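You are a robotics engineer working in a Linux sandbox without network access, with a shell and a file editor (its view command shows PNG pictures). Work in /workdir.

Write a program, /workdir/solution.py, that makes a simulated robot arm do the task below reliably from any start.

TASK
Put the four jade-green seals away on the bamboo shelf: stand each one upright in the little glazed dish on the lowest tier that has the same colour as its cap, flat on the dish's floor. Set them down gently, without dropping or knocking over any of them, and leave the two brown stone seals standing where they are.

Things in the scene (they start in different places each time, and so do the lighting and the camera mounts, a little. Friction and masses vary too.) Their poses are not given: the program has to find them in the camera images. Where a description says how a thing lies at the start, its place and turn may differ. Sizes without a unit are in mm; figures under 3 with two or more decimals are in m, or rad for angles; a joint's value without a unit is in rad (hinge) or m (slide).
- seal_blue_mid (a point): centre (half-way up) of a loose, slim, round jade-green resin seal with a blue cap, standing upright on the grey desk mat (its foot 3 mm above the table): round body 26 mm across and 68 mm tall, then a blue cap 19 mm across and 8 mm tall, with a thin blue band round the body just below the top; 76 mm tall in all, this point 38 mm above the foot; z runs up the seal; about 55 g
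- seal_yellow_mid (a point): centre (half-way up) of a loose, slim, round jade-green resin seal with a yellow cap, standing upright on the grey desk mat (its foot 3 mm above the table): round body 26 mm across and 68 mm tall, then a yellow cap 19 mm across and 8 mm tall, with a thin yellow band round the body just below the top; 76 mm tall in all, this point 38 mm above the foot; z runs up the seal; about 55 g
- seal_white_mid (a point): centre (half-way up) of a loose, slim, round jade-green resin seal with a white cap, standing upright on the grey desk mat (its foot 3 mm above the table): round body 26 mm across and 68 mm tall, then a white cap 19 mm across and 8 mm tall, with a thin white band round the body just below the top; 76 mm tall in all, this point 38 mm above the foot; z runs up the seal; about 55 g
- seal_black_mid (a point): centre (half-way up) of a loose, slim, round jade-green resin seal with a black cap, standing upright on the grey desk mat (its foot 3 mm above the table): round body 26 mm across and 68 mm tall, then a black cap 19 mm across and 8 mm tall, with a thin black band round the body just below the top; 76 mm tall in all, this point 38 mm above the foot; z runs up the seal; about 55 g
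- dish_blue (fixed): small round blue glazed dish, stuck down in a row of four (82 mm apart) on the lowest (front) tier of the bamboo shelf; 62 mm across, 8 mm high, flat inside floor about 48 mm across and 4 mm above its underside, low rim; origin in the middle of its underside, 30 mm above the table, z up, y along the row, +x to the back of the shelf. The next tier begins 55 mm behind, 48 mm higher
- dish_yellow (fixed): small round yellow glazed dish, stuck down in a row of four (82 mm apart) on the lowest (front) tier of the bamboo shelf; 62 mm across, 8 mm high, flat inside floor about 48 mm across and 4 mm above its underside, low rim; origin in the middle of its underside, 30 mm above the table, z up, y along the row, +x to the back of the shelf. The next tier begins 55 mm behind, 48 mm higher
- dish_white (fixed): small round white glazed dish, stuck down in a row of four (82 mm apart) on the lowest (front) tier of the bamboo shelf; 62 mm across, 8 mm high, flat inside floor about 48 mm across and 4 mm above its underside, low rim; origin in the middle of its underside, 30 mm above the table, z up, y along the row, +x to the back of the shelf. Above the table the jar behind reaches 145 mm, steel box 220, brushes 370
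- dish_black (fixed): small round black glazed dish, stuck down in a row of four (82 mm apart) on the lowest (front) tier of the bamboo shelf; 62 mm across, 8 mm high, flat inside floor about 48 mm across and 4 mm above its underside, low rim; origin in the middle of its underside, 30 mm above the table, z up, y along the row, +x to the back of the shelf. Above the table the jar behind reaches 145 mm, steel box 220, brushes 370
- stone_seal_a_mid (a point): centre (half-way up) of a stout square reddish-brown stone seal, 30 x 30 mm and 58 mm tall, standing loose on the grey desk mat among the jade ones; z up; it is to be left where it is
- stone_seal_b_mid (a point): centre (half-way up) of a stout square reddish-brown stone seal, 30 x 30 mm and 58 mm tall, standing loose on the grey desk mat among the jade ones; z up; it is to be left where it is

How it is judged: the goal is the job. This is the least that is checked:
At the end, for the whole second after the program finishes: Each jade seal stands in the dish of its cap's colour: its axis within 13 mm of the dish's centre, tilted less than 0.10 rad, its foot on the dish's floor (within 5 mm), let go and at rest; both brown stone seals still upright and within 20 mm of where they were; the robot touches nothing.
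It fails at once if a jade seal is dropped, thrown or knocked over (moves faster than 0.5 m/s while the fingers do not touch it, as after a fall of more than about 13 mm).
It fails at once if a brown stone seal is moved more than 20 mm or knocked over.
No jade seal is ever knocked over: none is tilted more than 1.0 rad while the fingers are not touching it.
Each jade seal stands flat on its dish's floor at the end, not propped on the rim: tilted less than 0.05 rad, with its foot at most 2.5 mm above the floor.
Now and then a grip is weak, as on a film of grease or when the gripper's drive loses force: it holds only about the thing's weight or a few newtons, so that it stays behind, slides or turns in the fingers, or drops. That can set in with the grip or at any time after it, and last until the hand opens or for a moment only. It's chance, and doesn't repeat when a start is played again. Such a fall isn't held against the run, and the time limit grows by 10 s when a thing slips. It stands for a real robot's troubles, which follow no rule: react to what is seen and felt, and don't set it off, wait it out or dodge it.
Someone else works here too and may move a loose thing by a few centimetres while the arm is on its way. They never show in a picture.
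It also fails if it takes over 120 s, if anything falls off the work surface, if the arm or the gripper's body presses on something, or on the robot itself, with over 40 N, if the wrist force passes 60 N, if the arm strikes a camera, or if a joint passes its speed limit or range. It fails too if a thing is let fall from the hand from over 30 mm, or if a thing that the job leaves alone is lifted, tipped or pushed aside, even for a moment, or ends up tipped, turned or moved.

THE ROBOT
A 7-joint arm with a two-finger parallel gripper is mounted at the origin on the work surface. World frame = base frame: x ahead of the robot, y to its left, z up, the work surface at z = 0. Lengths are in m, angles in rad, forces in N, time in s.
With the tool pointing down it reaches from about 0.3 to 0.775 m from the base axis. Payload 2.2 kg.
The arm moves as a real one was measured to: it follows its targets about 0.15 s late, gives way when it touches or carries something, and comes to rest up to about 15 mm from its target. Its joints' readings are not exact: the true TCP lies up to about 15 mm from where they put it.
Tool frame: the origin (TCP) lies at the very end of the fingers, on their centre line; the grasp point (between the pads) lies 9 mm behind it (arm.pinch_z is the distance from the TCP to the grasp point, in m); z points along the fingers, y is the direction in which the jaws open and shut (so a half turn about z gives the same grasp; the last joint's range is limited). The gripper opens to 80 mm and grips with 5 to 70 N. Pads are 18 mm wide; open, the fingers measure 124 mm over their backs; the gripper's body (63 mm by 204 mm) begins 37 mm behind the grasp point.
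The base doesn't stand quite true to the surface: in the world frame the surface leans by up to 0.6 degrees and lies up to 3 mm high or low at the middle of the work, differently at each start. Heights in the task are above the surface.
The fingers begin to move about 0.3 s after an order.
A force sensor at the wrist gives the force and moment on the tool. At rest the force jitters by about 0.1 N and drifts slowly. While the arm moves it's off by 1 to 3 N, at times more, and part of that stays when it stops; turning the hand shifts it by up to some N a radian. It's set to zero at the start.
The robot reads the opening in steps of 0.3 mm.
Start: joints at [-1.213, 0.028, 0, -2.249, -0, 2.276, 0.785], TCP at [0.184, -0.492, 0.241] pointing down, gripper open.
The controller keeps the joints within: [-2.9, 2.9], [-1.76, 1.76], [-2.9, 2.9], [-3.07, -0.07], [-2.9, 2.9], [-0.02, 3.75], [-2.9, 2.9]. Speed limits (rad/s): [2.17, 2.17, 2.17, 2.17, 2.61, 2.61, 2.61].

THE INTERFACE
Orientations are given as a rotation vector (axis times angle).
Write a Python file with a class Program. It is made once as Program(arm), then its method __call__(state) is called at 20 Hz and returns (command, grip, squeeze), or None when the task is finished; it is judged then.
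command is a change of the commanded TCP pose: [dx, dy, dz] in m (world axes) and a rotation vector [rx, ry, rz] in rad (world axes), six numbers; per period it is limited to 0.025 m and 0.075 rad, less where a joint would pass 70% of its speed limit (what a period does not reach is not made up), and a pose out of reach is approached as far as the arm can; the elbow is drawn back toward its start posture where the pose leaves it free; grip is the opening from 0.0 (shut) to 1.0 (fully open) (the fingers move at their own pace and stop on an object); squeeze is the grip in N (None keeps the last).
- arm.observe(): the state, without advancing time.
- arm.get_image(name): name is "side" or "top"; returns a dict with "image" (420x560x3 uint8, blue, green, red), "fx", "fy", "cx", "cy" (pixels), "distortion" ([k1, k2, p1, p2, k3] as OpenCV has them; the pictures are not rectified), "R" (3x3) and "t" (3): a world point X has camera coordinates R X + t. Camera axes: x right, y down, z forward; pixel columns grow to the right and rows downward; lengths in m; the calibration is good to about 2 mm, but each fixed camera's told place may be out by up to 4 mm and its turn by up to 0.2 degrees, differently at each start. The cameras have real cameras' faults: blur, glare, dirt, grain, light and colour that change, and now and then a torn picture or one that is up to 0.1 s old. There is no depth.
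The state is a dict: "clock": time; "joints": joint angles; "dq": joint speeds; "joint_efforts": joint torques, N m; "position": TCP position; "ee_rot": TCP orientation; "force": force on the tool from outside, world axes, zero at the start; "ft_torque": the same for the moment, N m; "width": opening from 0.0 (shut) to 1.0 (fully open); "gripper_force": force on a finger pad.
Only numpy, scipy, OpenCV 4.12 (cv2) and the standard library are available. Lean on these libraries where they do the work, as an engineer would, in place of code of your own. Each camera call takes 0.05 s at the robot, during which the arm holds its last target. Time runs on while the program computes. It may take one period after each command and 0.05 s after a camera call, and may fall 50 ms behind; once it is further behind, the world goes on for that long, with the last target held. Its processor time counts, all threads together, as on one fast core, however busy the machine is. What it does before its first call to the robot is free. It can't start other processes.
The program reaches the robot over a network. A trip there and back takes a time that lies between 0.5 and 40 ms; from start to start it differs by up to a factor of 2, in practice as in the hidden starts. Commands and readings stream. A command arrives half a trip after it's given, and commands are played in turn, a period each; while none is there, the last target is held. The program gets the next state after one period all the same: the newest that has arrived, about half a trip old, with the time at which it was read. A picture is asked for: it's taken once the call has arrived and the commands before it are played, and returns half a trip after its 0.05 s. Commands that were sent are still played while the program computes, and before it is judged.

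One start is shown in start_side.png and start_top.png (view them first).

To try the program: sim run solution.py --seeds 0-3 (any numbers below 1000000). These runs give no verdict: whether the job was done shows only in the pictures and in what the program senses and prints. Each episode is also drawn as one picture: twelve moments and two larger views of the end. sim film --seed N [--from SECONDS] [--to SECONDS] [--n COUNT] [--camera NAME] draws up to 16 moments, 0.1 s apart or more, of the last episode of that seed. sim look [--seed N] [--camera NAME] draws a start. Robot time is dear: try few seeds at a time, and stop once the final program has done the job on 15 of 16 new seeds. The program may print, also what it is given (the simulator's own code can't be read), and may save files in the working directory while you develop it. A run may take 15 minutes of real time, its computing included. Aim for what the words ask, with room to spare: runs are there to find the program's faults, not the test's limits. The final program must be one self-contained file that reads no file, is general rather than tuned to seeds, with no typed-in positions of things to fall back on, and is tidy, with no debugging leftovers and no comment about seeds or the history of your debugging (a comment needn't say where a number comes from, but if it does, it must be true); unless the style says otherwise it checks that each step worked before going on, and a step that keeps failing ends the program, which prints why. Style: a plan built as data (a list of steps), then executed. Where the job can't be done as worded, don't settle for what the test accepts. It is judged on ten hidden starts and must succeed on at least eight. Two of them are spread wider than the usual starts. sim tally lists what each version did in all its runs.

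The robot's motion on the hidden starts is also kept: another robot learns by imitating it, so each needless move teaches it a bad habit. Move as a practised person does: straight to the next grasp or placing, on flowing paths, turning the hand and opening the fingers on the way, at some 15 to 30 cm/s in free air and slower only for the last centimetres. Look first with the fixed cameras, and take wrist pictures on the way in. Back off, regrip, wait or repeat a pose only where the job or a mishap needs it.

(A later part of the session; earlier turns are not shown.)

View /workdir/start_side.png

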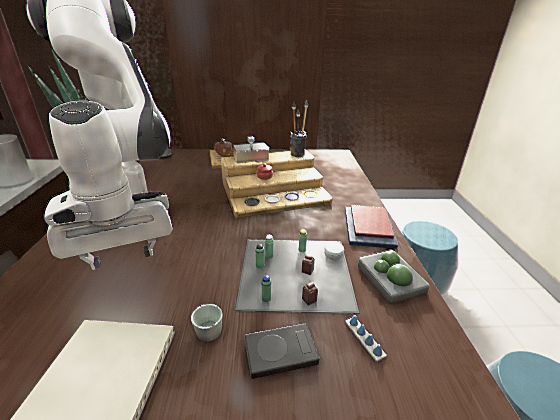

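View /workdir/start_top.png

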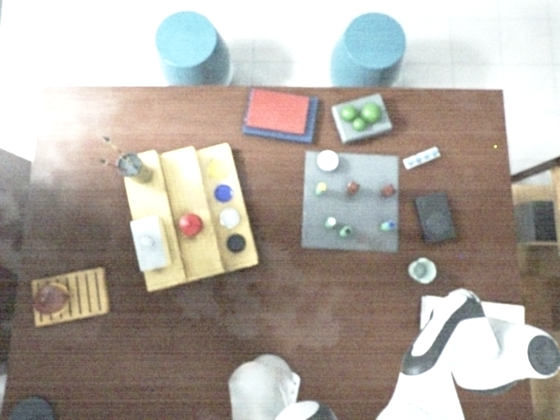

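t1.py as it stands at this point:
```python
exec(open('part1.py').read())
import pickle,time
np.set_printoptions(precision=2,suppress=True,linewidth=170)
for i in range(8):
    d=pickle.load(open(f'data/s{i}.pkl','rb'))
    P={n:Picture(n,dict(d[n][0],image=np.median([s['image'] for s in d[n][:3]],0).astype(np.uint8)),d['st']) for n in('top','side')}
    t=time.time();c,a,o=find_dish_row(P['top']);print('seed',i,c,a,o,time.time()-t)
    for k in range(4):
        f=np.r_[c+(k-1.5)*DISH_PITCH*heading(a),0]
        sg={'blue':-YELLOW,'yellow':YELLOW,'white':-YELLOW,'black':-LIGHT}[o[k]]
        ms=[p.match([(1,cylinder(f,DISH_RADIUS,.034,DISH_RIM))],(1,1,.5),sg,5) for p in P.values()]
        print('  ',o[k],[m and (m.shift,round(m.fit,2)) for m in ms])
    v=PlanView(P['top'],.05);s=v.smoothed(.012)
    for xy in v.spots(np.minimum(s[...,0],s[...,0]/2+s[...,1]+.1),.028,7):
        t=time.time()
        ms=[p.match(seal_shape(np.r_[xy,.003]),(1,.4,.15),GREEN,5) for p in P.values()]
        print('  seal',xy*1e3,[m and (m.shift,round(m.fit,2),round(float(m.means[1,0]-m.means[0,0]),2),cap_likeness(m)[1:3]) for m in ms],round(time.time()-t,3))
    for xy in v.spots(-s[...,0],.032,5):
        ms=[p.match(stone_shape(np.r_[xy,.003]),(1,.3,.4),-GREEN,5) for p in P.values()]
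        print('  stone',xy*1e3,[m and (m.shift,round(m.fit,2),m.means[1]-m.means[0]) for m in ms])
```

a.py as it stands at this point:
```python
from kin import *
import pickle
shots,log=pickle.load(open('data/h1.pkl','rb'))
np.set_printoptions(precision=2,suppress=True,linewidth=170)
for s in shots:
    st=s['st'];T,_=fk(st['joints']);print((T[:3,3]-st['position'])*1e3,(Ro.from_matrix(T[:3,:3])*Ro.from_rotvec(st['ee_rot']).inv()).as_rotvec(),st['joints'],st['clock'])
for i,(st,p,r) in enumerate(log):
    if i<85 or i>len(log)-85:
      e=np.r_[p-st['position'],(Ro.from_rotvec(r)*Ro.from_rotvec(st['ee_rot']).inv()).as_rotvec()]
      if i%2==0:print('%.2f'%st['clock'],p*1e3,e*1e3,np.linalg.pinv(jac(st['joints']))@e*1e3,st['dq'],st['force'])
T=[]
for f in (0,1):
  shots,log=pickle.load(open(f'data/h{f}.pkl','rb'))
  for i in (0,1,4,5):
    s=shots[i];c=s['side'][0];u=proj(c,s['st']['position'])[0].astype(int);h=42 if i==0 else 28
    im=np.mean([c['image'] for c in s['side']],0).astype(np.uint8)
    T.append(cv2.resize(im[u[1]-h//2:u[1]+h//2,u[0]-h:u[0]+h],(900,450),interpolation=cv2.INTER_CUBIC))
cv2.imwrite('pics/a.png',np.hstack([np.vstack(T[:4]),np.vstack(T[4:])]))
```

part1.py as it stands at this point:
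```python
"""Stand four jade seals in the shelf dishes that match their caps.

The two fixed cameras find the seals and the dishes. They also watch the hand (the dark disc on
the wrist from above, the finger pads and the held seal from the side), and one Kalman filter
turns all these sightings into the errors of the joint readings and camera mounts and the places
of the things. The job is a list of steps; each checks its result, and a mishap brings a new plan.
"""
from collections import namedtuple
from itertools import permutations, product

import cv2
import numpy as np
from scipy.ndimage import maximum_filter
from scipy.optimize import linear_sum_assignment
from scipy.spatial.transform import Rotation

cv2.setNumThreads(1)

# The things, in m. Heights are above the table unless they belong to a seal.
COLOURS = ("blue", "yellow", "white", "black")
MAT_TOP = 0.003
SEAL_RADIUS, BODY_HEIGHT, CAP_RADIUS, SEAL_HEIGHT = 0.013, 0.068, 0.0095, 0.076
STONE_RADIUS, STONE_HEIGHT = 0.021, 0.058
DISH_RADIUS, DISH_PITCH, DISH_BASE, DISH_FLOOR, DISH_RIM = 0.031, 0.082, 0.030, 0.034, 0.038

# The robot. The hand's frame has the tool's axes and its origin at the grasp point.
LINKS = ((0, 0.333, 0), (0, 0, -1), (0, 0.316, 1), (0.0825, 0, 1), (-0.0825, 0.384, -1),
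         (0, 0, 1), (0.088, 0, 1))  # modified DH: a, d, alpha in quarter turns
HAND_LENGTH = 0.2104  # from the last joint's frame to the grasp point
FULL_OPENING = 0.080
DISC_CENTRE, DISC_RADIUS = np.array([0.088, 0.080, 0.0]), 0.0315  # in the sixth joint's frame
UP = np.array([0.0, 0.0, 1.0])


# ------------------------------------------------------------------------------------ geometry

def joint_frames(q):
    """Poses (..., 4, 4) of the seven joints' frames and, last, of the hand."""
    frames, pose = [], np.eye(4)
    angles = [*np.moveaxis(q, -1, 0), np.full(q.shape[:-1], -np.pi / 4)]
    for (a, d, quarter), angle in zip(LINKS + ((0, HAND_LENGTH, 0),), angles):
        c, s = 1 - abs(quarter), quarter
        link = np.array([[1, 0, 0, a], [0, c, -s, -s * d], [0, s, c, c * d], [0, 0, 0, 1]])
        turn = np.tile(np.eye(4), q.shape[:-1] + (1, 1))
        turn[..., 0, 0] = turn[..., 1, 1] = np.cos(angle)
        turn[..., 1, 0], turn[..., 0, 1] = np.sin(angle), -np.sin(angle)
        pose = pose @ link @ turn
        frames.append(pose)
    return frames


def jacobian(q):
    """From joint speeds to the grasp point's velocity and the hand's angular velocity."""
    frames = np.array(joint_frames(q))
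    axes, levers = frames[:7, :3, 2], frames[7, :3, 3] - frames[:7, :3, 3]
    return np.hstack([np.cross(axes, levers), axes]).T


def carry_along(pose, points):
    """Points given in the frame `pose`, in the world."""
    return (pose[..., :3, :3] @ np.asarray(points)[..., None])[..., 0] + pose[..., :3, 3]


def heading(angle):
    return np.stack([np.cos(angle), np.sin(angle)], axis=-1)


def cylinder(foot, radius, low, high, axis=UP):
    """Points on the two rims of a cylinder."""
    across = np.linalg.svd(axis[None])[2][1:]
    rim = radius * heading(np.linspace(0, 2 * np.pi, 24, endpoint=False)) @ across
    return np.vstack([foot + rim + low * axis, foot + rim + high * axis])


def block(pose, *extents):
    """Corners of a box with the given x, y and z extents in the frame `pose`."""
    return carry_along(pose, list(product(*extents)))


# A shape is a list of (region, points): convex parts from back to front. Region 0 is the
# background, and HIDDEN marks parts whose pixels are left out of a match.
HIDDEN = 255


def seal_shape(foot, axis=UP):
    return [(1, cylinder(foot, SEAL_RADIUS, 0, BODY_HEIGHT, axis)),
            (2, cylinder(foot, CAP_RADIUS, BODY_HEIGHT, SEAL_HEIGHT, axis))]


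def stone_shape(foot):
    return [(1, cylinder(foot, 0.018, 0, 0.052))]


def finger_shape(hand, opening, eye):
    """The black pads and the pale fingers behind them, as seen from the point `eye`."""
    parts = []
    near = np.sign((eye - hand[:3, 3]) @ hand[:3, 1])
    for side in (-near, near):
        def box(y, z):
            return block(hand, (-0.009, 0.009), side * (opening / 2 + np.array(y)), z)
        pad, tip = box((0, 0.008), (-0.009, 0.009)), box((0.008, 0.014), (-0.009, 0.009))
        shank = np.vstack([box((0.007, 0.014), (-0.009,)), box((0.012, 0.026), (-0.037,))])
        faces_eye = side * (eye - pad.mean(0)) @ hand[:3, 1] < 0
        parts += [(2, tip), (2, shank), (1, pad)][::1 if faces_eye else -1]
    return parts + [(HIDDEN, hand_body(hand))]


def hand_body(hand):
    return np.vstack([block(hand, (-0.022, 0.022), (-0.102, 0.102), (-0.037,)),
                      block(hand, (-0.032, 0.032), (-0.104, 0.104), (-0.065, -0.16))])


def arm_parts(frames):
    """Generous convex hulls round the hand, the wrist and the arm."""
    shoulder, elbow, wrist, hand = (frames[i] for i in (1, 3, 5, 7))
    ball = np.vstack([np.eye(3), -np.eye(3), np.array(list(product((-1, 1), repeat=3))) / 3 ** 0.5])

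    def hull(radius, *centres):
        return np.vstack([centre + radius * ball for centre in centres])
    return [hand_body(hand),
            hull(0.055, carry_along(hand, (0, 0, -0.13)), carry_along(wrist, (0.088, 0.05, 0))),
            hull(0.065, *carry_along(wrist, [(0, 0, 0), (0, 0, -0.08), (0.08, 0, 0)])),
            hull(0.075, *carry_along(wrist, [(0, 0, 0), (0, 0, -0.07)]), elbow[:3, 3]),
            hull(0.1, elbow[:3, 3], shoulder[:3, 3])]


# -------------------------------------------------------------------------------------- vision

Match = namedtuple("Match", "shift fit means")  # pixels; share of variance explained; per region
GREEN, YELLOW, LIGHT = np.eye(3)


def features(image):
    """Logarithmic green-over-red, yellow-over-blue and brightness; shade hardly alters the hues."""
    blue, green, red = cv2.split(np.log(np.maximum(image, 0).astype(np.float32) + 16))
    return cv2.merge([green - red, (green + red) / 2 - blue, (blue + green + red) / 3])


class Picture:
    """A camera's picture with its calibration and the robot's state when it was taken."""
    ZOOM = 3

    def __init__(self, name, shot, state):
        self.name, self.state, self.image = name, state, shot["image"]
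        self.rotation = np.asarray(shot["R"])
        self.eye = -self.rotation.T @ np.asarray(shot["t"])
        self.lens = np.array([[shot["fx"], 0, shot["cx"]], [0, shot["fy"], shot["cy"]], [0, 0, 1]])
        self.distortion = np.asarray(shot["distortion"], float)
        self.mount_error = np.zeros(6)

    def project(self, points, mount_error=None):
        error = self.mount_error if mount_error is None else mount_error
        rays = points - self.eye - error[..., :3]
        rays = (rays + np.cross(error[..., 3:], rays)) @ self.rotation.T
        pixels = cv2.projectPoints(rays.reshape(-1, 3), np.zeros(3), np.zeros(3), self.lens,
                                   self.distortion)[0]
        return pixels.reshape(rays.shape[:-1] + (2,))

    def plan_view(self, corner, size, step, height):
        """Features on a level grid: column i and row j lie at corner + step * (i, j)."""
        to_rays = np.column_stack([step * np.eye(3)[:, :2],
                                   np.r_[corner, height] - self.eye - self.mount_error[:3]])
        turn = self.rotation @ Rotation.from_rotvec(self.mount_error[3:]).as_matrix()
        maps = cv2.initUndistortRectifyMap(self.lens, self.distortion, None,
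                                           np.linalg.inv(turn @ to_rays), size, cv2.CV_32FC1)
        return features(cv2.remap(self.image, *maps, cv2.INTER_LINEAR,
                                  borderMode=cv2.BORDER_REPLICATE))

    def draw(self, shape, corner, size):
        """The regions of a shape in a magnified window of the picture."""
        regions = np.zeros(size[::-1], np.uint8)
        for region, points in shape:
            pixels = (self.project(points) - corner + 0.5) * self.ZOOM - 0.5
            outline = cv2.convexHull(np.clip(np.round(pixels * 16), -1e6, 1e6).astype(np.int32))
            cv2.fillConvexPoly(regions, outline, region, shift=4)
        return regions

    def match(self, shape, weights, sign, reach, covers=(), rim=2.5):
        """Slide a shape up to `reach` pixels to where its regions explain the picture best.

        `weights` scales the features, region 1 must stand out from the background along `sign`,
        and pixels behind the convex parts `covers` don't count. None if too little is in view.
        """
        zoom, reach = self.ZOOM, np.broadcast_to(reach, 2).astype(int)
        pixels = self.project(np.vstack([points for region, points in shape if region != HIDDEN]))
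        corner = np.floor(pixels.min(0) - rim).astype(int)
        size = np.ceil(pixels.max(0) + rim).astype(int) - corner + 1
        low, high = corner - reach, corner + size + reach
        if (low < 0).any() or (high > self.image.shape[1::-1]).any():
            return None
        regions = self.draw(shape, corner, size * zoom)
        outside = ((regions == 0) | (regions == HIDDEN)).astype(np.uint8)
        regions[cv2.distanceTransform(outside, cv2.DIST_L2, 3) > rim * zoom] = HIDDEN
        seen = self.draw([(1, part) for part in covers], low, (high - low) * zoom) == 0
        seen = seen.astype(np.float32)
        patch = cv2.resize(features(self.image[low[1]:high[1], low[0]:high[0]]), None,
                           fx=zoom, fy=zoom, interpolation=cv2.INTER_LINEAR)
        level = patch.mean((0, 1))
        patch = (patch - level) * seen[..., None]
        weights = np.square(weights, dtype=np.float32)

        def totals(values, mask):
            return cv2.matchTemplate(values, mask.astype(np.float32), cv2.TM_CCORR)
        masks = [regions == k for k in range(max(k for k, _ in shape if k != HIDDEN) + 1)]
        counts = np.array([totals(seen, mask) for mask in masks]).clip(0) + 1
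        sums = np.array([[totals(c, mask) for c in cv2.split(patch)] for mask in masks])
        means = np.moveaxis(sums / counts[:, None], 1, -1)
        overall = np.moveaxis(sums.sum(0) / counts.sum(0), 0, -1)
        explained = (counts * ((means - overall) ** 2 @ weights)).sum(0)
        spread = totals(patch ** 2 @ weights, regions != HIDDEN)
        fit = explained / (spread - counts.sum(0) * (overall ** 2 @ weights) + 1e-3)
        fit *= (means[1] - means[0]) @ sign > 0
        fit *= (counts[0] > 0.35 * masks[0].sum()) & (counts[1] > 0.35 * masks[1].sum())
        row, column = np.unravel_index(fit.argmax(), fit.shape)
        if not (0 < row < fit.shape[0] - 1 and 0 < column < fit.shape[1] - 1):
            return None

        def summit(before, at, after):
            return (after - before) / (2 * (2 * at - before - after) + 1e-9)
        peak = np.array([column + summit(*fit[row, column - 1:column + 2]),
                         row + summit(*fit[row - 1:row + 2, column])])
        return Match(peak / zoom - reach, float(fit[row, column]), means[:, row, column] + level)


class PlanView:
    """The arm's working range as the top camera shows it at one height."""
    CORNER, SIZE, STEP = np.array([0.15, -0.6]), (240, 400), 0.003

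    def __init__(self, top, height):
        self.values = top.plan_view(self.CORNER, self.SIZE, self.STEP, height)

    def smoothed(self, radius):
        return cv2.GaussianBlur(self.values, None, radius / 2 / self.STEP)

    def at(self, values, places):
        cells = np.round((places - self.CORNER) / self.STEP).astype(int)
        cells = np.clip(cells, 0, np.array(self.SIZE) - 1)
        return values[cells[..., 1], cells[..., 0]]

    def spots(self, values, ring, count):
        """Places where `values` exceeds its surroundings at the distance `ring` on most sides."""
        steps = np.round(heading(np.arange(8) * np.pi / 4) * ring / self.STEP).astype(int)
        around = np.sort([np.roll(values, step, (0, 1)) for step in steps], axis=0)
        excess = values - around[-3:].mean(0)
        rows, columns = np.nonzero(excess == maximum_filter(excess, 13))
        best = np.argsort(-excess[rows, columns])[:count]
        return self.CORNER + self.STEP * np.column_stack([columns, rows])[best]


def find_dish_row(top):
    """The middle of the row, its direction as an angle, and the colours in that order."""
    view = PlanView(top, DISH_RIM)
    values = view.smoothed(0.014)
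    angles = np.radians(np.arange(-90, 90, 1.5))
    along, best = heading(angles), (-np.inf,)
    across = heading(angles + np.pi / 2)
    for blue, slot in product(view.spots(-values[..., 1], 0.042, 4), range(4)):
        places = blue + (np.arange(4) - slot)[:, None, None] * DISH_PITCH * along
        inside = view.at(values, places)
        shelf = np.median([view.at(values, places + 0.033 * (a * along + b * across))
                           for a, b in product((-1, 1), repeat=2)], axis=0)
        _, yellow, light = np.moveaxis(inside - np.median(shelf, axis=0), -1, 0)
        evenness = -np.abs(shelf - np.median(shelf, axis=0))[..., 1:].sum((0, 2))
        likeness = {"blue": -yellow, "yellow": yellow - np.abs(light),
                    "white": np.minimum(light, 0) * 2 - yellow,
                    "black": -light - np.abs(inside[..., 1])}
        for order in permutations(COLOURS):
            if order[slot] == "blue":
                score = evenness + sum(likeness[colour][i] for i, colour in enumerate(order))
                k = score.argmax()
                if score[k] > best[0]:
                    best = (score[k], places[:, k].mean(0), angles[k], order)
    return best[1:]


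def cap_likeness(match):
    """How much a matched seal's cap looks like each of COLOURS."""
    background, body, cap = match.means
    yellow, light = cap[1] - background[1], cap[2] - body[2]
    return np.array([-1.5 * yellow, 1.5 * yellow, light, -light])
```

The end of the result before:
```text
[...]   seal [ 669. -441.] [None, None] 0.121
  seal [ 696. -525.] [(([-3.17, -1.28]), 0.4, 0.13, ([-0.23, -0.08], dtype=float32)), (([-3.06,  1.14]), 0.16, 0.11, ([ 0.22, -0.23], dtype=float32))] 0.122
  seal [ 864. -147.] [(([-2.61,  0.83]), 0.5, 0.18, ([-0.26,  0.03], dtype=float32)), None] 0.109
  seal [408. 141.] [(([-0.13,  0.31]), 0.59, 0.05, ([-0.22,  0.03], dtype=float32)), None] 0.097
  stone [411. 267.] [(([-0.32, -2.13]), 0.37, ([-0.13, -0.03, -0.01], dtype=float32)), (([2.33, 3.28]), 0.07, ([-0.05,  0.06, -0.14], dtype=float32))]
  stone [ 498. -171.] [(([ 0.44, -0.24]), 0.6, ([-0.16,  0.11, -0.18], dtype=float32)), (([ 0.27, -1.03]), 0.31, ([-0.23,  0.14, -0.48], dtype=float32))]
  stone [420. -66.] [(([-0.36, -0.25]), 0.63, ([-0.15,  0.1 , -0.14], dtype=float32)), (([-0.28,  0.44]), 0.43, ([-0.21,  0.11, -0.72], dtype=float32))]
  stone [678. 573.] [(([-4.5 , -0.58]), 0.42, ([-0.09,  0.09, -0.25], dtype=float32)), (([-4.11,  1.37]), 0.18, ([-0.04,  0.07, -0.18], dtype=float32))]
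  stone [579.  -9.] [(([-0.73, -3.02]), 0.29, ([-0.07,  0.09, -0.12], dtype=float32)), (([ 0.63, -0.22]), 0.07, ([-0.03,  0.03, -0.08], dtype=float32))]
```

```bash
cd /workdir; cat > t2.py <<'E'
exec(open('part1.py').read())
import pickle
rows=[]
for i,xy in ((0,(.53,-.1)),(1,(.46,-.23)),(2,(.53,-.1)),(5,(.48,-.16)),(6,(.54,-.22))):
    d=pickle.load(open(f'data/s{i}.pkl','rb'))
    P=Picture('top',dict(d['top'][0],image=np.mean([s['image'] for s in d['top'][:3]],0).astype(np.uint8)),d['st'])
    u=P.project(np.r_[xy,.05]).astype(int); im=P.image[u[1]-40:u[1]+40,u[0]-50:u[0]+50]
    f=features(im);f-=np.median(f,(0,1))
    T=[im]+[cv2.cvtColor(np.clip(128+f[...,k]*g,0,255).astype(np.uint8),8) for k,g in((0,500),(1,300),(2,150))]
    rows.append(np.hstack([cv2.resize(t,None,fx=5,fy=5,interpolation=0) for t in T]))
cv2.imwrite('pics/a.png',np.vstack(rows))
E
python3 t2.py
```

View /workdir/pics/a.png

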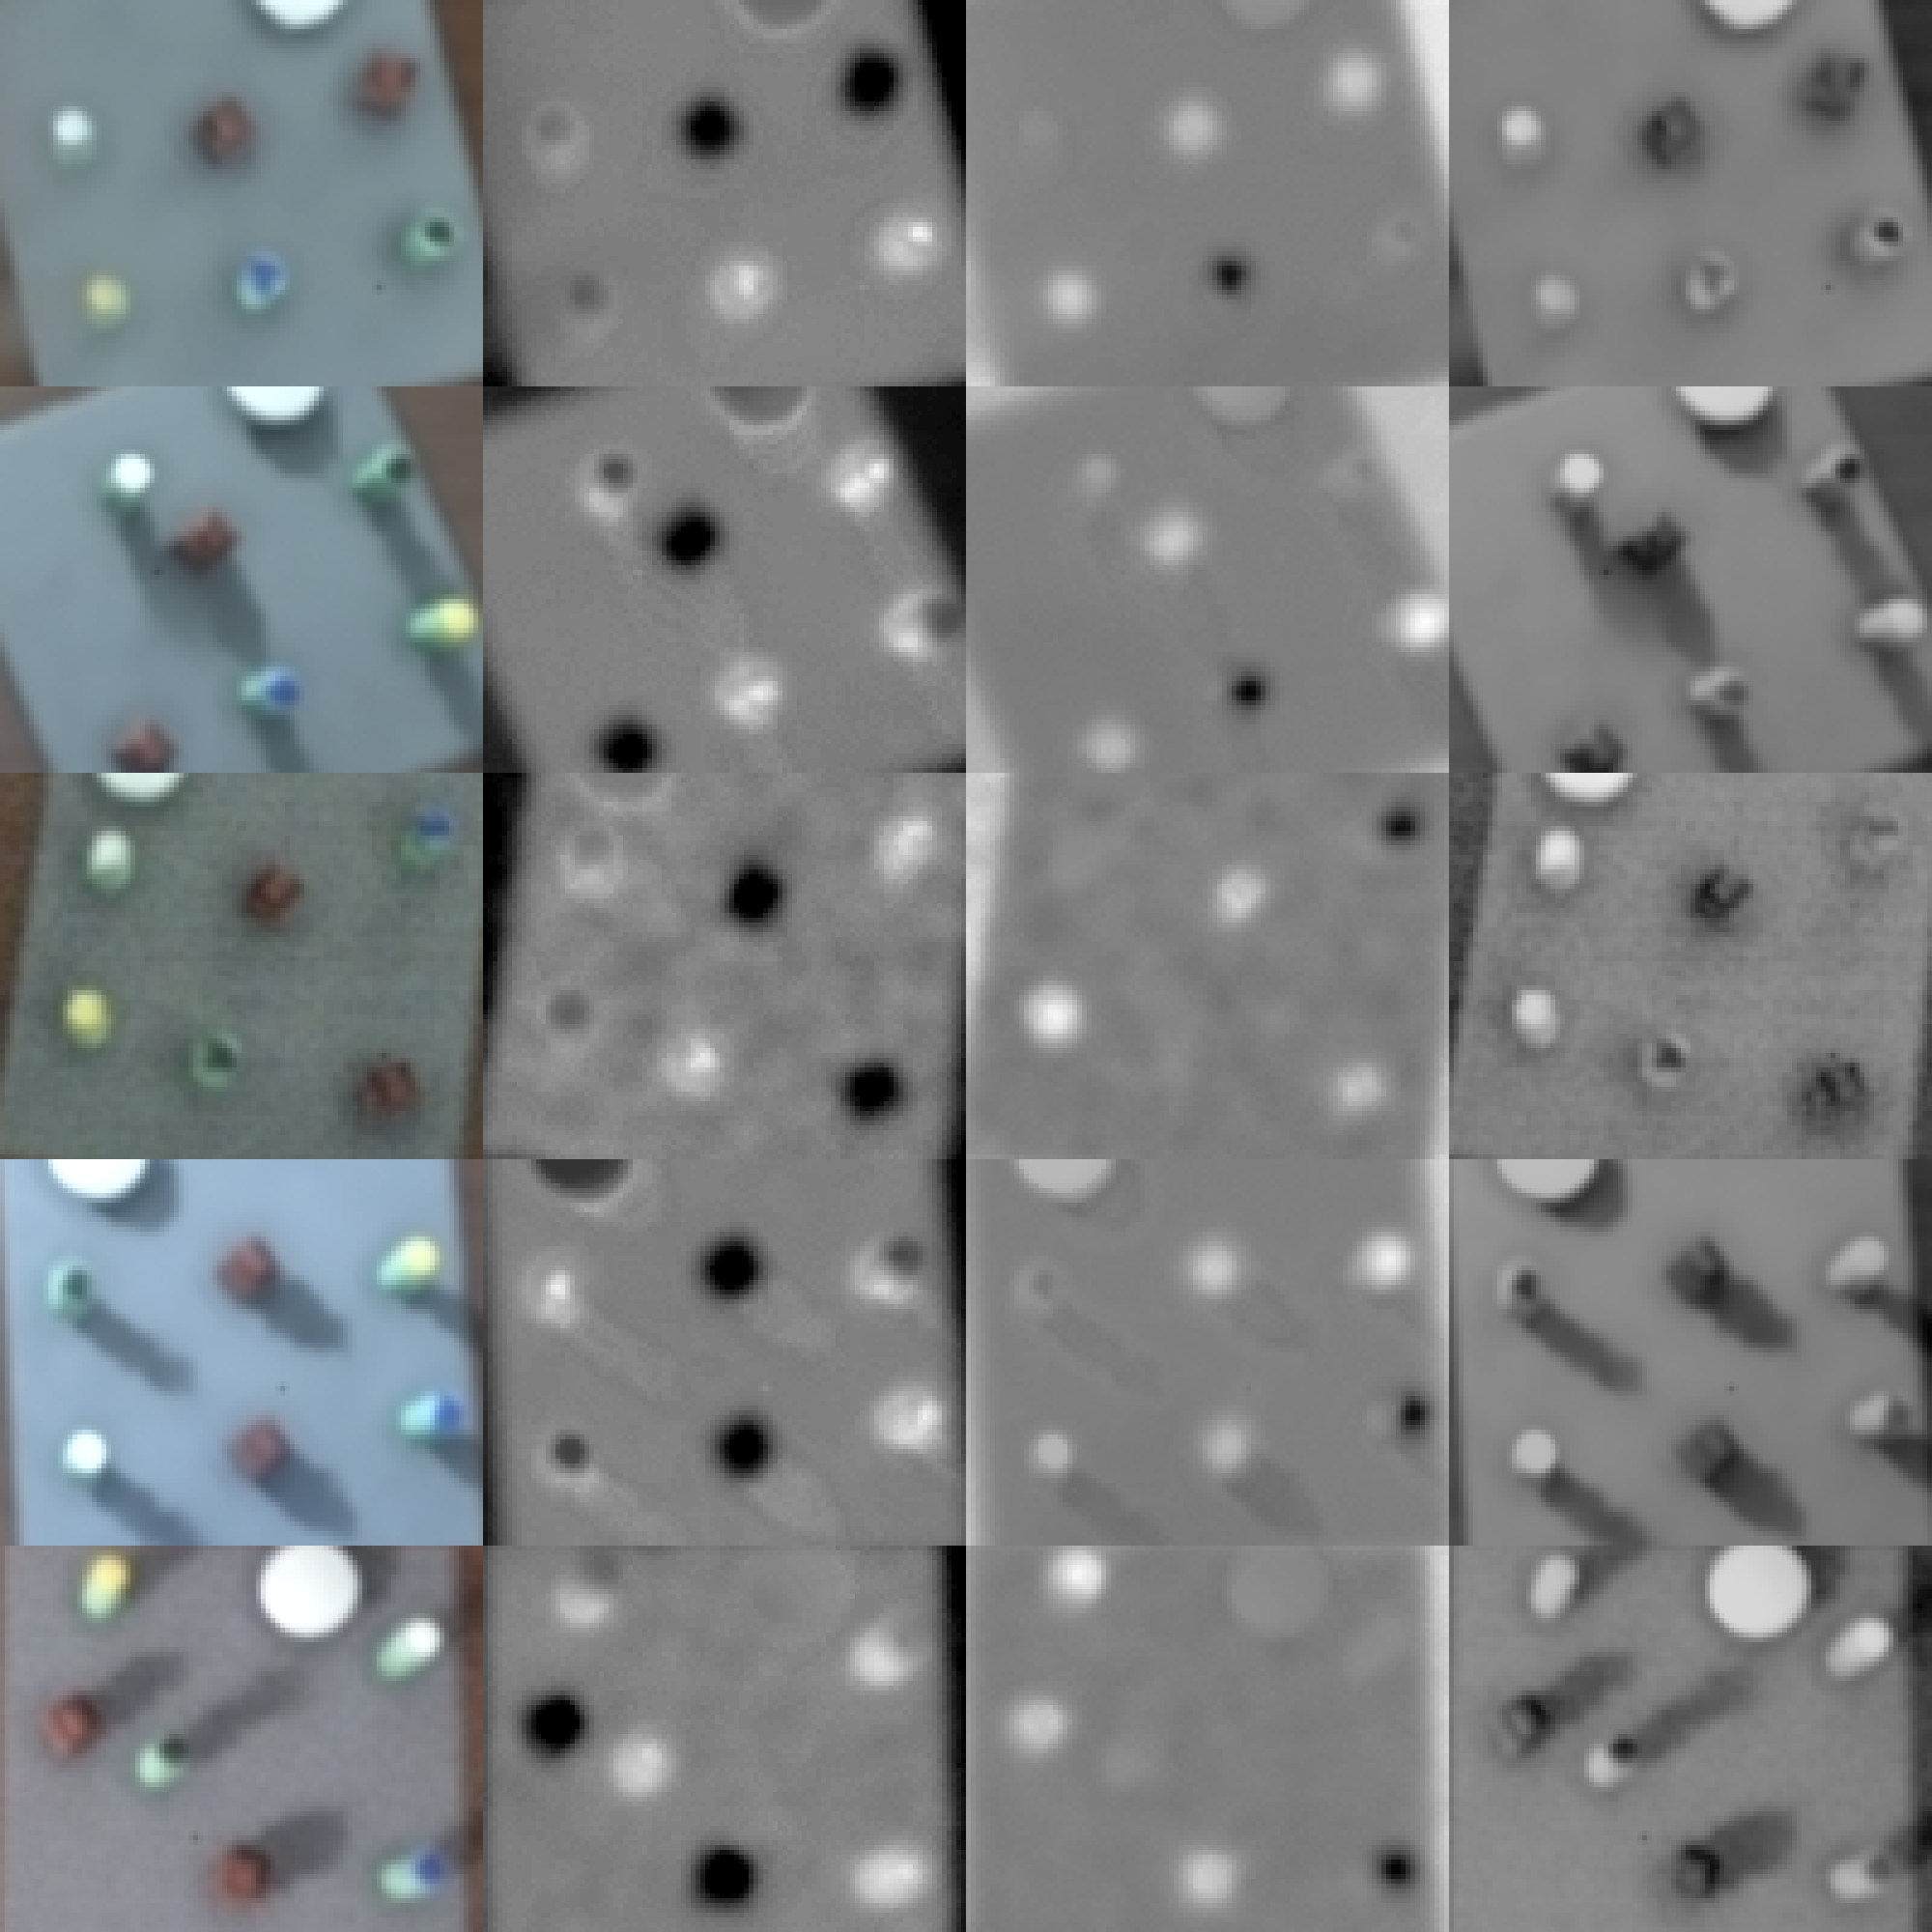

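```bash
cd /workdir; python3 - <<'E'
s=open('part1.py').read()
i=s.index('# -------------------------------------------------------------------------------------- vision')
s=s[:i].replace("import numpy as np\n","import numpy as np\nfrom numpy.lib.stride_tricks import sliding_window_view\n")
s=s.replace('''def seal_shape(foot, axis=UP):
    return [(1, cylinder(foot, SEAL_RADIUS, 0, BODY_HEIGHT, axis)),
            (2, cylinder(foot, CAP_RADIUS, BODY_HEIGHT, SEAL_HEIGHT, axis))]
''','''def seal_shape(foot, axis=UP, regions=(1, 2)):
    return [(regions[0], cylinder(foot, SEAL_RADIUS, 0, BODY_HEIGHT, axis)),
            (regions[1], cylinder(foot, CAP_RADIUS, BODY_HEIGHT, SEAL_HEIGHT, axis))]
''')
s+='''# -------------------------------------------------------------------------------------- vision

Match = namedtuple("Match", "shift fit contrast")  # pixels; share of variance explained; step
GREEN, YELLOW, LIGHT = np.eye(3, dtype=np.float32)
CAP_CUES = {"blue": -YELLOW, "yellow": YELLOW, "white": LIGHT, "black": -LIGHT}
DISH_CUES = {**CAP_CUES, "white": -YELLOW}
BLUR = {"top": (1.0, 2.0), "side": (0.6, 0.9)}  # pixels, of brightness and of hue


def features(image):
    """Green over red and yellow over blue, both relative to brightness, and log brightness."""
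    blue, green, red = cv2.split(image.astype(np.float32))
    light = 0.114 * blue + 0.587 * green + 0.299 * red + 16
    scale = cv2.GaussianBlur(light, None, 1.5)
    return cv2.merge([(green - red) / scale, ((green + red) / 2 - blue) / scale, cv2.log(light)])


class Picture:
    """A camera's picture with its calibration and the robot's state when it was taken."""
    FINE = 4  # shapes are drawn and slid in steps of 1 / FINE pixel

    def __init__(self, name, shot, state):
        self.name, self.state, self.image = name, state, shot["image"]
        self.rotation = np.asarray(shot["R"])
        self.eye = -self.rotation.T @ np.asarray(shot["t"])
        self.lens = np.array([[shot["fx"], 0, shot["cx"]], [0, shot["fy"], shot["cy"]], [0, 0, 1]])
        self.distortion = np.asarray(shot["distortion"], float)
        self.mount_error = np.zeros(6)

    def project(self, points, mount_error=None):
        error = self.mount_error if mount_error is None else mount_error
        rays = points - self.eye - error[..., :3]
        rays = (rays + np.cross(error[..., 3:], rays)) @ self.rotation.T
        pixels = cv2.projectPoints(rays.reshape(-1, 3), np.zeros(3), np.zeros(3), self.lens,
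                                   self.distortion)[0]
        return pixels.reshape(rays.shape[:-1] + (2,))

    def draw(self, shape, corner, size, zoom):
        """The regions of a shape in a magnified window of the picture."""
        regions = np.zeros(size[::-1] * zoom, np.uint8)
        for region, points in shape:
            pixels = (self.project(points) - corner + 0.5) * zoom - 0.5
            outline = cv2.convexHull(np.clip(np.round(pixels * 16), -1e6, 1e6).astype(np.int32))
            cv2.fillConvexPoly(regions, outline, region, shift=4)
        return regions

    def match(self, shape, cue, reach, covers=(), rim=3.0):
        """Slide a shape up to `reach` pixels to where its regions explain the picture best.

        Region 1 must exceed the background, a band `rim` pixels wide, in the feature `cue`.
        Pixels behind the convex parts `covers` don't count. None if too little is in view.
        """
        fine, reach = self.FINE, np.broadcast_to(reach, 2).astype(int)
        pixels = self.project(np.vstack([points for region, points in shape if region != HIDDEN]))
        corner = np.floor(pixels.min(0) - rim).astype(int)
        size = np.ceil(pixels.max(0) + rim).astype(int) - corner + 1
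        low, high = corner - reach, corner + size + reach
        if (low < 0).any() or (high > self.image.shape[1::-1]).any():
            return None
        regions = self.draw(shape, corner - 1, size + 2, fine)
        outside = ((regions == 0) | (regions == HIDDEN)).astype(np.uint8)
        counted = (cv2.distanceTransform(outside, cv2.DIST_L2, 3) < rim * fine) & (regions != HIDDEN)
        blur = fine * BLUR[self.name][int(cue[2] == 0)]
        kinds = sorted({region for region, _ in shape} - {HIDDEN})
        layers = np.array([cv2.GaussianBlur(np.float32(regions == kind), None, blur)
                           for kind in kinds] + [np.ones_like(counted), counted], np.float32)
        seen = self.draw([(1, part) for part in covers], low, high - low, 1) == 0
        patch = features(self.image[low[1]:high[1], low[0]:high[0]]) @ cue
        patch -= patch.mean()
        windows = sliding_window_view(np.array([seen, seen * patch, seen * patch ** 2]),
                                      tuple(size[::-1]), (1, 2))

        def regress(windows, nudges):
            """Fit and contrast for each window and each nudge of the shape, in fine steps."""
            start = fine + fine // 2 - np.asarray(nudges)
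            sampled = np.array([layers[:, y::fine, x::fine][:, :size[1], :size[0]]
                                for x, y in start]).reshape(len(start), len(layers), -1)
            basis, weight = sampled[:, :-1], sampled[:, -1]
            weighted = basis * weight[:, None]
            seen, values, squares = windows.reshape(3, -1, size.prod())
            gram = np.tensordot(seen, weighted[:, :, None] * basis[:, None], (1, 3)).astype(float)
            moments = np.tensordot(values, weighted, (1, 2)).astype(float)
            levels = np.linalg.solve(gram + 0.02 * np.eye(len(kinds) + 1), moments[..., None])[..., 0]
            flat = moments[..., -1] ** 2 / (gram[..., -1, -1] + 0.02)
            fit = ((levels * moments).sum(-1) - flat) / (squares @ weight.T - flat + 1e-4)
            in_view = (gram[..., -1, :] > 0.4 * weighted.sum(-1))[..., [0, -1]].all(-1)
            return fit * (in_view & (levels[..., 0] > 0)), levels[..., 0]

        fit = regress(windows, [(0, 0)])[0].reshape(windows.shape[1:3])
        row, column = np.unravel_index(fit.argmax(), fit.shape)
        if not (0 < row < fit.shape[0] - 1 and 0 < column < fit.shape[1] - 1):
            return None
        nudges = np.array(list(product(range(1 - fine, fine), repeat=2)))
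        fit, contrast = (found[0] for found in regress(windows[:, row, column], nudges))
        best = fit.argmax()
        # The sampled fine cell lies half a cell past each pixel's middle.
        shift = np.array([column, row]) - reach + (nudges[best] - 0.5) / fine
        return Match(shift, fit[best], contrast[best])


class PlanView:
    """A picture's features on a level grid over the arm's working range."""
    CORNER, SIZE, STEP = np.array([0.15, -0.6]), (240, 400), 0.003

    def __init__(self, picture, height):
        error = picture.mount_error
        origin = np.r_[self.CORNER, height] - picture.eye - error[:3]
        to_rays = (picture.rotation @ Rotation.from_rotvec(error[3:]).as_matrix()
                   @ np.column_stack([self.STEP * np.eye(3)[:, :2], origin]))
        maps = cv2.initUndistortRectifyMap(picture.lens, picture.distortion, None,
                                           np.linalg.inv(to_rays), self.SIZE, cv2.CV_32FC1)
        self.values = features(cv2.remap(picture.image, *maps, cv2.INTER_LINEAR,
                                         borderMode=cv2.BORDER_REPLICATE))

    def spots(self, cue, radius, ring, sides=8):
        """By how much each patch exceeds its surroundings, at the distance `ring`, in a feature."""
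        values = cv2.GaussianBlur(self.values @ cue, None, radius / 2 / self.STEP)
        steps = np.round(heading(np.arange(sides) * 2 * np.pi / sides) * ring / self.STEP)
        around = np.array([np.roll(values, step, (1, 0)) for step in steps.astype(int)])
        return values - around.mean(0) - around.std(0)

    @classmethod
    def at(cls, values, places):
        cells = np.round((places - cls.CORNER) / cls.STEP).astype(int)
        cells = np.clip(cells, 0, np.array(cls.SIZE) - 1)
        return values[cells[..., 1], cells[..., 0]]

    @classmethod
    def peaks(cls, score, count):
        """The places of the highest peaks of a score, some 30 mm apart or more."""
        rows, columns = np.nonzero(score == maximum_filter(score, 19))
        best = np.argsort(-score[rows, columns])[:count]
        return cls.CORNER + cls.STEP * np.column_stack([columns, rows])[best]


def find_dish_row(top):
    """The middle of the row, its direction as an angle, and the colours in that order."""
    view = PlanView(top, DISH_RIM)
    values = cv2.GaussianBlur(view.values, None, 2)
    angles = np.radians(np.arange(-90, 90, 1.0))
    along, across, best = heading(angles), heading(angles + np.pi / 2), (-np.inf,)
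    for blue, slot in product(view.peaks(view.spots(-YELLOW, 0.03, 0.042), 3), range(4)):
        places = blue + (np.arange(4) - slot)[:, None, None] * DISH_PITCH * along
        inside = np.mean([view.at(values, places + 0.018 * step)
                          for step in heading(np.arange(6) * np.pi / 3)], axis=0)
        shelf = np.median([view.at(values, places + 0.033 * (a * along + b * across))
                           for a, b in product((-1, 1), repeat=2)], axis=0)
        _, yellow, light = np.moveaxis(inside - np.median(shelf, axis=0), -1, 0)
        evenness = -np.abs(shelf - np.median(shelf, axis=0))[..., 1:].sum((0, 2))
        likeness = {"blue": -yellow, "yellow": yellow - np.abs(light),
                    "white": np.minimum(light, 0) * 2 - yellow,
                    "black": -light - np.abs(inside[..., 1])}
        for order in permutations(COLOURS):
            if order[slot] == "blue":
                score = evenness + sum(likeness[colour][i] for i, colour in enumerate(order))
                k = score.argmax()
                if score[k] > best[0]:
                    best = (score[k], places[:, k].mean(0), angles[k], order)
    return best[1:]


def find_standing_seals(top, side, count):
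    """Places with a cap from above and a green column from the side, and their score per colour."""
    column = np.mean([PlanView(side, height).spots(GREEN, 0.008, 0.024, sides=2).clip(0, 0.25)
                      for height in (0.015, 0.035, 0.055)], axis=0)
    column = cv2.dilate(column, np.ones((9, 7)))
    view = PlanView(top, MAT_TOP + SEAL_HEIGHT)
    blue, yellow, white, black = (view.spots(CAP_CUES[colour], 0.008, ring)
                                  for colour, ring in zip(COLOURS, (0.022, 0.022, 0.018, 0.014)))
    red = cv2.dilate(view.spots(-GREEN, 0.02, 0.03), np.ones((7, 7))).clip(0.04) - 0.04
    caps = np.array([2.5 * blue, 2 * yellow, white - yellow.clip(0), black - blue.clip(0)]) - 5 * red
    scores = np.sqrt(cv2.dilate(caps.transpose(1, 2, 0).clip(0), np.ones((3, 3)))) * column[..., None]
    places = view.peaks(np.sqrt(caps.max(0).clip(0)) * column, count)
    return places, view.at(scores, places)


def find_stones(top, middle):
    """The two reddest small patches on grey within the mat's span of `middle`."""
    view = PlanView(top, STONE_HEIGHT * 0.7)
    places = view.peaks(view.spots(-GREEN, 0.015, 0.032), 12)
    return places[np.linalg.norm(places - middle, axis=1) < 0.26][:2]
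'''
open('part1.py','w').write(s)
E
cat > t1.py <<'E'
exec(open('part1.py').read())
import pickle,time
np.set_printoptions(precision=2,suppress=True,linewidth=170)
f=lambda m: m and '%5.2f %5.2f f%.2f c%.2f'%(*m.shift,m.fit,m.contrast)
for i in range(8):
    d=pickle.load(open(f'data/s{i}.pkl','rb'))
    P={n:Picture(n,dict(d[n][0],image=np.median([s['image'] for s in d[n][:3]],0).astype(np.uint8)),d['st']) for n in('top','side')}
    t=time.time();c,a,o=find_dish_row(P['top']);print('seed',i,c,a,o,time.time()-t)
    for k in range(4):
        F=np.r_[c+(k-1.5)*DISH_PITCH*heading(a),0]
        print('  ',o[k],[f(p.match([(1,cylinder(F,DISH_RADIUS,.034,DISH_RIM))],DISH_CUES[o[k]],5)) for p in P.values()])
    t=time.time();pl,sc=find_standing_seals(P['top'],P['side'],6);print(time.time()-t)
    for xy,s in zip(pl,sc):
        t=time.time();c=COLOURS[s.argmax()]
        print('  seal',xy*1e3,s*10,c,f(P['top'].match(seal_shape(np.r_[xy,.003],regions=(2,1)),CAP_CUES[c],4)),'|',f(P['side'].match(seal_shape(np.r_[xy,.003]),GREEN,6)),round(time.time()-t,3))
    for xy in find_stones(P['top'],pl[:4].mean(0)):
        print('  stone',xy*1e3,[f(p.match(stone_shape(np.r_[xy,.003]),-GREEN,5)) for p in P.values()])
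E
OMP_NUM_THREADS=1 python3 t1.py
```

```text
seed 0 [0.55 0.21] 0.2617993877991494 ('yellow', 'blue', 'black', 'white') 0.08973836898803711
   yellow ['-0.38  1.62 f0.96 c0.17', None]
   blue ['-0.12  0.88 f0.91 c0.68', '-2.12 -0.88 f0.86 c0.70']
   black ['-0.12  0.88 f0.95 c0.73', '-1.62  0.12 f0.62 c0.90']
   white [' 0.62  0.38 f0.99 c0.26', '-1.62 -0.38 f0.87 c0.35']
0.13054156303405762
  seal [ 477. -108.] [1.99 0.   0.   0.  ] blue  0.62 -0.12 f0.99 c0.45 | -1.12 -0.38 f0.51 c0.24 0.012
  seal [570.   9.] [0.   0.42 1.54 0.  ] white  0.12 -0.38 f0.97 c0.56 | -1.38 -0.38 f0.76 c0.42 0.011
  seal [465. -12.] [0.   1.46 0.77 0.  ] yellow -0.38 -0.62 f0.98 c0.28 | -1.62 -5.12 f0.46 c0.29 0.009
  seal [ 741. -108.] [1.27 0.   0.51 0.  ] blue -0.38  1.88 f0.68 c0.63 |  1.62  2.62 f0.23 c0.22 0.011
  seal [ 504. -219.] [0.   0.45 0.   1.24] black  0.38 -0.38 f0.33 c0.14 | -1.38 -0.62 f0.76 c0.28 0.012
  seal [759.  27.] [1.17 0.   0.23 0.  ] blue  1.12  1.62 f0.59 c0.65 |  3.62  2.12 f0.37 c0.31 0.01
  stone [ 606. -195.] [' 0.38 -0.88 f0.90 c0.28', '-0.62  0.38 f0.68 c0.35']
  stone [576. -90.] [' 0.12 -0.88 f0.90 c0.25', '-0.88  0.62 f0.66 c0.37']
seed 1 [0.53 0.23] 0.6283185307179586 ('white', 'yellow', 'blue', 'black') 0.03319096565246582
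   white ['-1.38  1.12 f0.98 c0.21', ' 0.38  0.38 f0.81 c0.34']
   yellow ['-1.12  1.38 f0.95 c0.19', ' 0.62  2.12 f0.53 c0.23']
   blue ['-0.62  0.88 f0.91 c1.13', ' 0.62  1.12 f0.75 c1.01']
   black ['-0.12  1.12 f0.90 c0.79', ' 1.12  1.88 f0.68 c0.83']
0.0747535228729248
  seal [ 390. -243.] [2.04 0.   0.   0.  ] blue  0.38  0.38 f0.99 c0.50 |  1.62  2.38 f0.57 c0.33 0.01
  seal [ 429. -354.] [0.   1.37 1.01 0.  ] yellow  1.38 -0.62 f0.86 c0.53 |  1.88  3.38 f0.65 c0.24 0.01
  seal [ 528. -156.] [0.   0.81 1.31 0.  ] white  0.12 -0.38 f0.73 c0.73 |  1.12  2.12 f0.57 c0.29 0.01
  seal [741. -87.] [0.   0.   0.   1.04] black -0.62  0.62 f0.25 c0.22 | None 0.009
  seal [756.  15.] [0.   0.   0.   0.97] black None | None 0.007
  seal [ 525. -327.] [0.   0.   0.   0.84] black  0.12  3.12 f0.25 c0.11 |  3.38  1.88 f0.71 c0.26 0.011
  stone [ 489. -207.] [' 0.38 -0.62 f0.91 c0.28', ' 2.38  2.88 f0.72 c0.41']
  stone [ 357. -162.] [' 0.12  0.12 f0.92 c0.27', ' 0.12  0.62 f0.48 c0.31']
seed 2 [0.52 0.23] 0.2792526803190927 ('white', 'yellow', 'blue', 'black') 0.027129411697387695
   white ['-1.62  0.62 f0.99 c0.29', '-1.38 -1.12 f0.82 c0.31']
   yellow ['-1.38  0.88 f0.97 c0.19', '-1.38 -0.12 f0.42 c0.14']
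   blue ['-0.88  0.38 f0.91 c1.11', '-1.38 -0.62 f0.71 c0.50']
   black ['-0.62  0.38 f0.93 c0.87', '-1.38  0.12 f0.57 c0.61']
0.06087899208068848
  seal [ 624. -219.] [1.98 0.   0.   0.  ] blue -0.12  0.12 f0.95 c0.48 | -1.38 -0.38 f0.79 c0.27 0.009
  seal [495.   3.] [0.   1.76 1.13 0.  ] yellow -0.12 -1.88 f0.96 c0.36 |  0.12 -0.62 f0.60 c0.27 0.008
  seal [600.  -9.] [0.   0.33 1.7  0.  ] white  0.12 -1.38 f0.93 c0.79 |  0.12 -0.38 f0.79 c0.35 0.008
  seal [471. -81.] [0.   0.41 0.   1.17] black -0.12  0.12 f0.54 c0.23 | -0.62 -0.12 f0.55 c0.23 0.007
  seal [ 744. -108.] [0.88 0.   0.26 0.  ] blue None |  1.38  3.62 f0.20 c0.14 0.009
  seal [753. -15.] [0.87 0.   0.06 0.  ] blue  0.62  1.62 f0.68 c0.60 |  2.88 -4.62 f0.28 c0.15 0.008
  stone [ 582. -117.] [' 0.12 -0.88 f0.87 c0.29', ' 0.12  0.38 f0.62 c0.29']
  stone [ 456. -192.] [' 0.62  0.12 f0.89 c0.27', '-0.38  1.38 f0.58 c0.30']
seed 3 [0.53 0.27] 0.47123889803846897 ('black', 'yellow', 'white', 'blue') 0.029726505279541016
   black ['-0.12 -0.12 f0.94 c0.89', ' 1.12  2.12 f0.17 c0.35']
   yellow ['-0.12 -0.38 f0.98 c0.20', ' 1.12  1.12 f0.34 c0.12']
   white ['-0.12 -0.62 f0.99 c0.26', ' 0.38  0.88 f0.81 c0.26']
   blue ['-0.12 -0.62 f0.91 c1.15', ' 0.62  0.88 f0.82 c0.63']
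0.061632633209228516
  seal [ 423. -234.] [2.06 0.   0.27 0.  ] blue  0.62 -0.62 f0.97 c0.50 |  0.62  0.88 f0.63 c0.26 0.008
  seal [468.   0.] [0.   1.89 0.96 0.  ] yellow  0.38 -0.88 f0.98 c0.45 |  0.62  0.62 f0.64 c0.33 0.008
  seal [507. -99.] [0.   0.49 1.17 0.  ] white  0.38 -0.88 f0.96 c0.70 |  0.62  0.38 f0.29 c0.16 0.008
  seal [ 501. -165.] [0.   0.47 0.   1.  ] black None | -0.38  0.38 f0.39 c0.20 0.008
  seal [ 744. -114.] [1.01 0.   0.52 0.  ] blue -2.38  3.12 f0.63 c0.71 | None 0.009
  seal [ 678. -474.] [0.45 0.   0.79 0.  ] white  0.12 -1.88 f0.29 c0.39 | -3.12  0.38 f0.19 c0.14 0.013
  stone [369. -30.] [' 0.12  0.12 f0.95 c0.31', ' 0.62  2.62 f0.35 c0.19']
  stone [ 384. -126.] [' 0.38 -0.62 f0.93 c0.29', ' 1.12  2.38 f0.35 c0.21']
seed 4 [0.53 0.22] 0.2617993877991494 ('blue', 'white', 'yellow', 'black') 0.030915498733520508
   blue ['-0.12  0.38 f0.92 c1.10', '-0.88 -0.62 f0.68 c0.47']
   white [' 0.12  0.62 f0.99 c0.29', '-2.38 -1.38 f0.19 c0.16']
   yellow ['-0.12  0.88 f0.97 c0.19', '-1.38  0.38 f0.16 c0.13']
   black [' 0.38  0.88 f0.93 c0.88', '-0.62  0.62 f0.50 c0.64']
0.05938148498535156
  seal [ 366. -237.] [1.88 0.   0.   0.  ] blue  0.12 -0.12 f0.99 c0.41 |  0.62 -0.88 f0.32 c0.40 0.008
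  seal [ 384. -345.] [0.   0.28 1.73 0.  ] white  1.12 -0.62 f0.92 c0.75 |  1.12  0.12 f0.30 c0.28 0.01
  seal [ 477. -252.] [0.   1.68 0.89 0.  ] yellow  0.62 -0.38 f0.94 c0.50 |  0.62 -0.88 f0.35 c0.27 0.007
  seal [ 477. -114.] [0.   0.6  0.   1.16] black  0.12 -0.88 f0.63 c0.20 |  0.12 -2.38 f0.43 c0.34 0.007
  seal [ 738. -117.] [0.89 0.   0.41 0.  ] blue -2.62  2.38 f0.63 c0.69 | None 0.007
  seal [747.  -9.] [0.84 0.   0.   0.  ] blue -2.62  0.88 f0.62 c0.64 |  4.88  2.12 f0.16 c0.19 0.008
  stone [ 360. -147.] [' 0.12 -0.12 f0.94 c0.29', '-0.38 -3.62 f0.06 c0.16']
  stone [ 486. -336.] [' 1.12 -0.62 f0.90 c0.27', ' 0.88 -1.62 f0.14 c0.29']
seed 5 [0.56 0.19] 0.33161255787892263 ('blue', 'yellow', 'black', 'white') 0.03015589714050293
   blue ['-0.62 -0.38 f0.92 c1.14', ' 0.12 -1.12 f0.75 c1.14']
   yellow ['-2.38 -0.12 f0.64 c0.12', ' 0.38  0.38 f0.20 c0.18']
   black ['-0.62  0.12 f0.85 c0.53', ' 1.38 -0.12 f0.29 c0.42']
   white ['-0.38 -0.38 f0.46 c0.05', '-0.62 -1.62 f0.30 c0.21']
0.059885263442993164
  seal [ 441. -279.] [1.98 0.   0.   0.  ] blue -0.12  0.38 f0.92 c0.46 |  0.62  1.38 f0.63 c0.31 0.01
  seal [ 537. -267.] [0.   1.63 0.54 0.  ] yellow  0.88 -0.88 f0.94 c0.49 |  1.38  1.12 f0.54 c0.31 0.008
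  seal [420. -54.] [0.   1.4  1.03 0.  ] yellow  0.38 -0.38 f0.96 c0.27 | -0.12  0.62 f0.66 c0.42 0.008
  seal [525. -51.] [0.   0.56 0.   0.98] black  2.12  2.38 f0.41 c0.22 |  0.38 -0.62 f0.71 c0.43 0.009
  seal [438. 144.] [0.94 0.   0.   0.  ] blue -1.62 -1.38 f0.60 c0.47 | -0.12  0.12 f0.31 c0.17 0.009
  seal [ 690. -510.] [0.8 0.  0.  0. ] blue  1.38 -2.62 f0.65 c0.16 | None 0.009
  stone [ 540. -162.] [' 0.88 -0.62 f0.90 c0.30', ' 0.88  0.12 f0.56 c0.33']
  stone [ 426. -168.] [' 0.12  0.12 f0.91 c0.27', '-0.38  0.88 f0.61 c0.38']
seed 6 [0.49 0.3 ] 0.4537856055185257 ('white', 'blue', 'black', 'yellow') 0.03206777572631836
   white ['-1.88  0.38 f0.97 c0.26', ' 0.62 -1.62 f0.87 c0.37']
   blue ['-0.62 -0.38 f0.94 c1.25', ' 1.12 -1.12 f0.90 c1.15']
   black [' 0.38 -0.12 f0.79 c0.82', ' 1.38  0.12 f0.50 c0.79']
   yellow [' 1.62 -1.12 f0.86 c0.18', ' 2.62  0.12 f0.63 c0.23']
0.09405207633972168
  seal [ 459. -330.] [1.83 0.   0.   0.  ] blue -0.12 -0.12 f0.98 c0.54 |  0.38 -2.62 f0.52 c0.29 0.014
  seal [ 645. -132.] [0.   1.7  0.64 0.  ] yellow  0.62 -0.62 f0.92 c0.50 |  0.12 -1.62 f0.64 c0.43 0.016
  seal [ 522. -156.] [0.   0.58 1.3  0.  ] white -0.12  0.62 f0.58 c0.44 |  3.38  0.62 f0.66 c0.45 0.014
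  seal [ 603. -324.] [0.   0.2  1.08 0.  ] white  1.38 -0.88 f0.93 c0.76 |  1.38 -0.38 f0.58 c0.22 0.013
  seal [744. -51.] [1.2 0.  0.  0. ] blue -0.62  2.12 f0.59 c0.61 |  3.62 -4.12 f0.30 c0.40 0.016
  seal [765.  72.] [1.11 0.   0.   0.  ] blue -0.62  1.88 f0.59 c0.69 | None 0.012
  stone [ 456. -219.] [' 0.38  0.12 f0.91 c0.33', '-0.12 -1.12 f0.57 c0.31']
  stone [ 552. -111.] ['-0.38 -0.62 f0.93 c0.32', ' 3.88 -2.12 f0.21 c0.23']
seed 7 [0.53 0.18] 0.3141592653589793 ('black', 'white', 'yellow', 'blue') 0.05322122573852539
   black [' 0.38  0.12 f0.93 c0.91', '-0.38  0.12 f0.25 c0.45']
   white [' 0.12 -0.12 f0.99 c0.29', '-0.38 -1.12 f0.81 c0.30']
   yellow ['-0.38  0.12 f0.98 c0.19', '-1.12 -0.38 f0.54 c0.22']
   blue ['-0.38 -0.12 f0.91 c1.14', '-0.62 -1.12 f0.82 c0.83']
0.09385871887207031
  seal [ 480. -267.] [1.9 0.  0.  0. ] blue -0.38 -0.12 f0.98 c0.42 | -1.12 -0.62 f0.60 c0.30 0.015
  seal [519. -69.] [0.   0.38 1.78 0.  ] white -0.12 -0.38 f0.93 c0.80 | -0.62 -0.88 f0.74 c0.39 0.014
  seal [ 384. -273.] [0.   1.6  0.49 0.  ] yellow -0.38 -0.62 f0.95 c0.43 |  0.38 -1.12 f0.55 c0.21 0.016
  seal [747. -24.] [1.31 0.   0.   0.  ] blue  0.38  2.12 f0.62 c0.77 | None 0.012
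  seal [ 414. -213.] [0.   0.37 0.   1.09] black  0.12 -0.38 f0.74 c0.20 |  0.12 -1.38 f0.72 c0.27 0.011
  seal [756.  42.] [1.12 0.   0.   0.  ] blue None |  4.88  3.38 f0.41 c0.30 0.011
  stone [ 498. -171.] [' 0.62 -0.62 f0.91 c0.32', '-0.12 -0.38 f0.46 c0.27']
  stone [420. -66.] ['-0.12 -0.38 f0.95 c0.29', '-0.62 -0.38 f0.44 c0.19']
```

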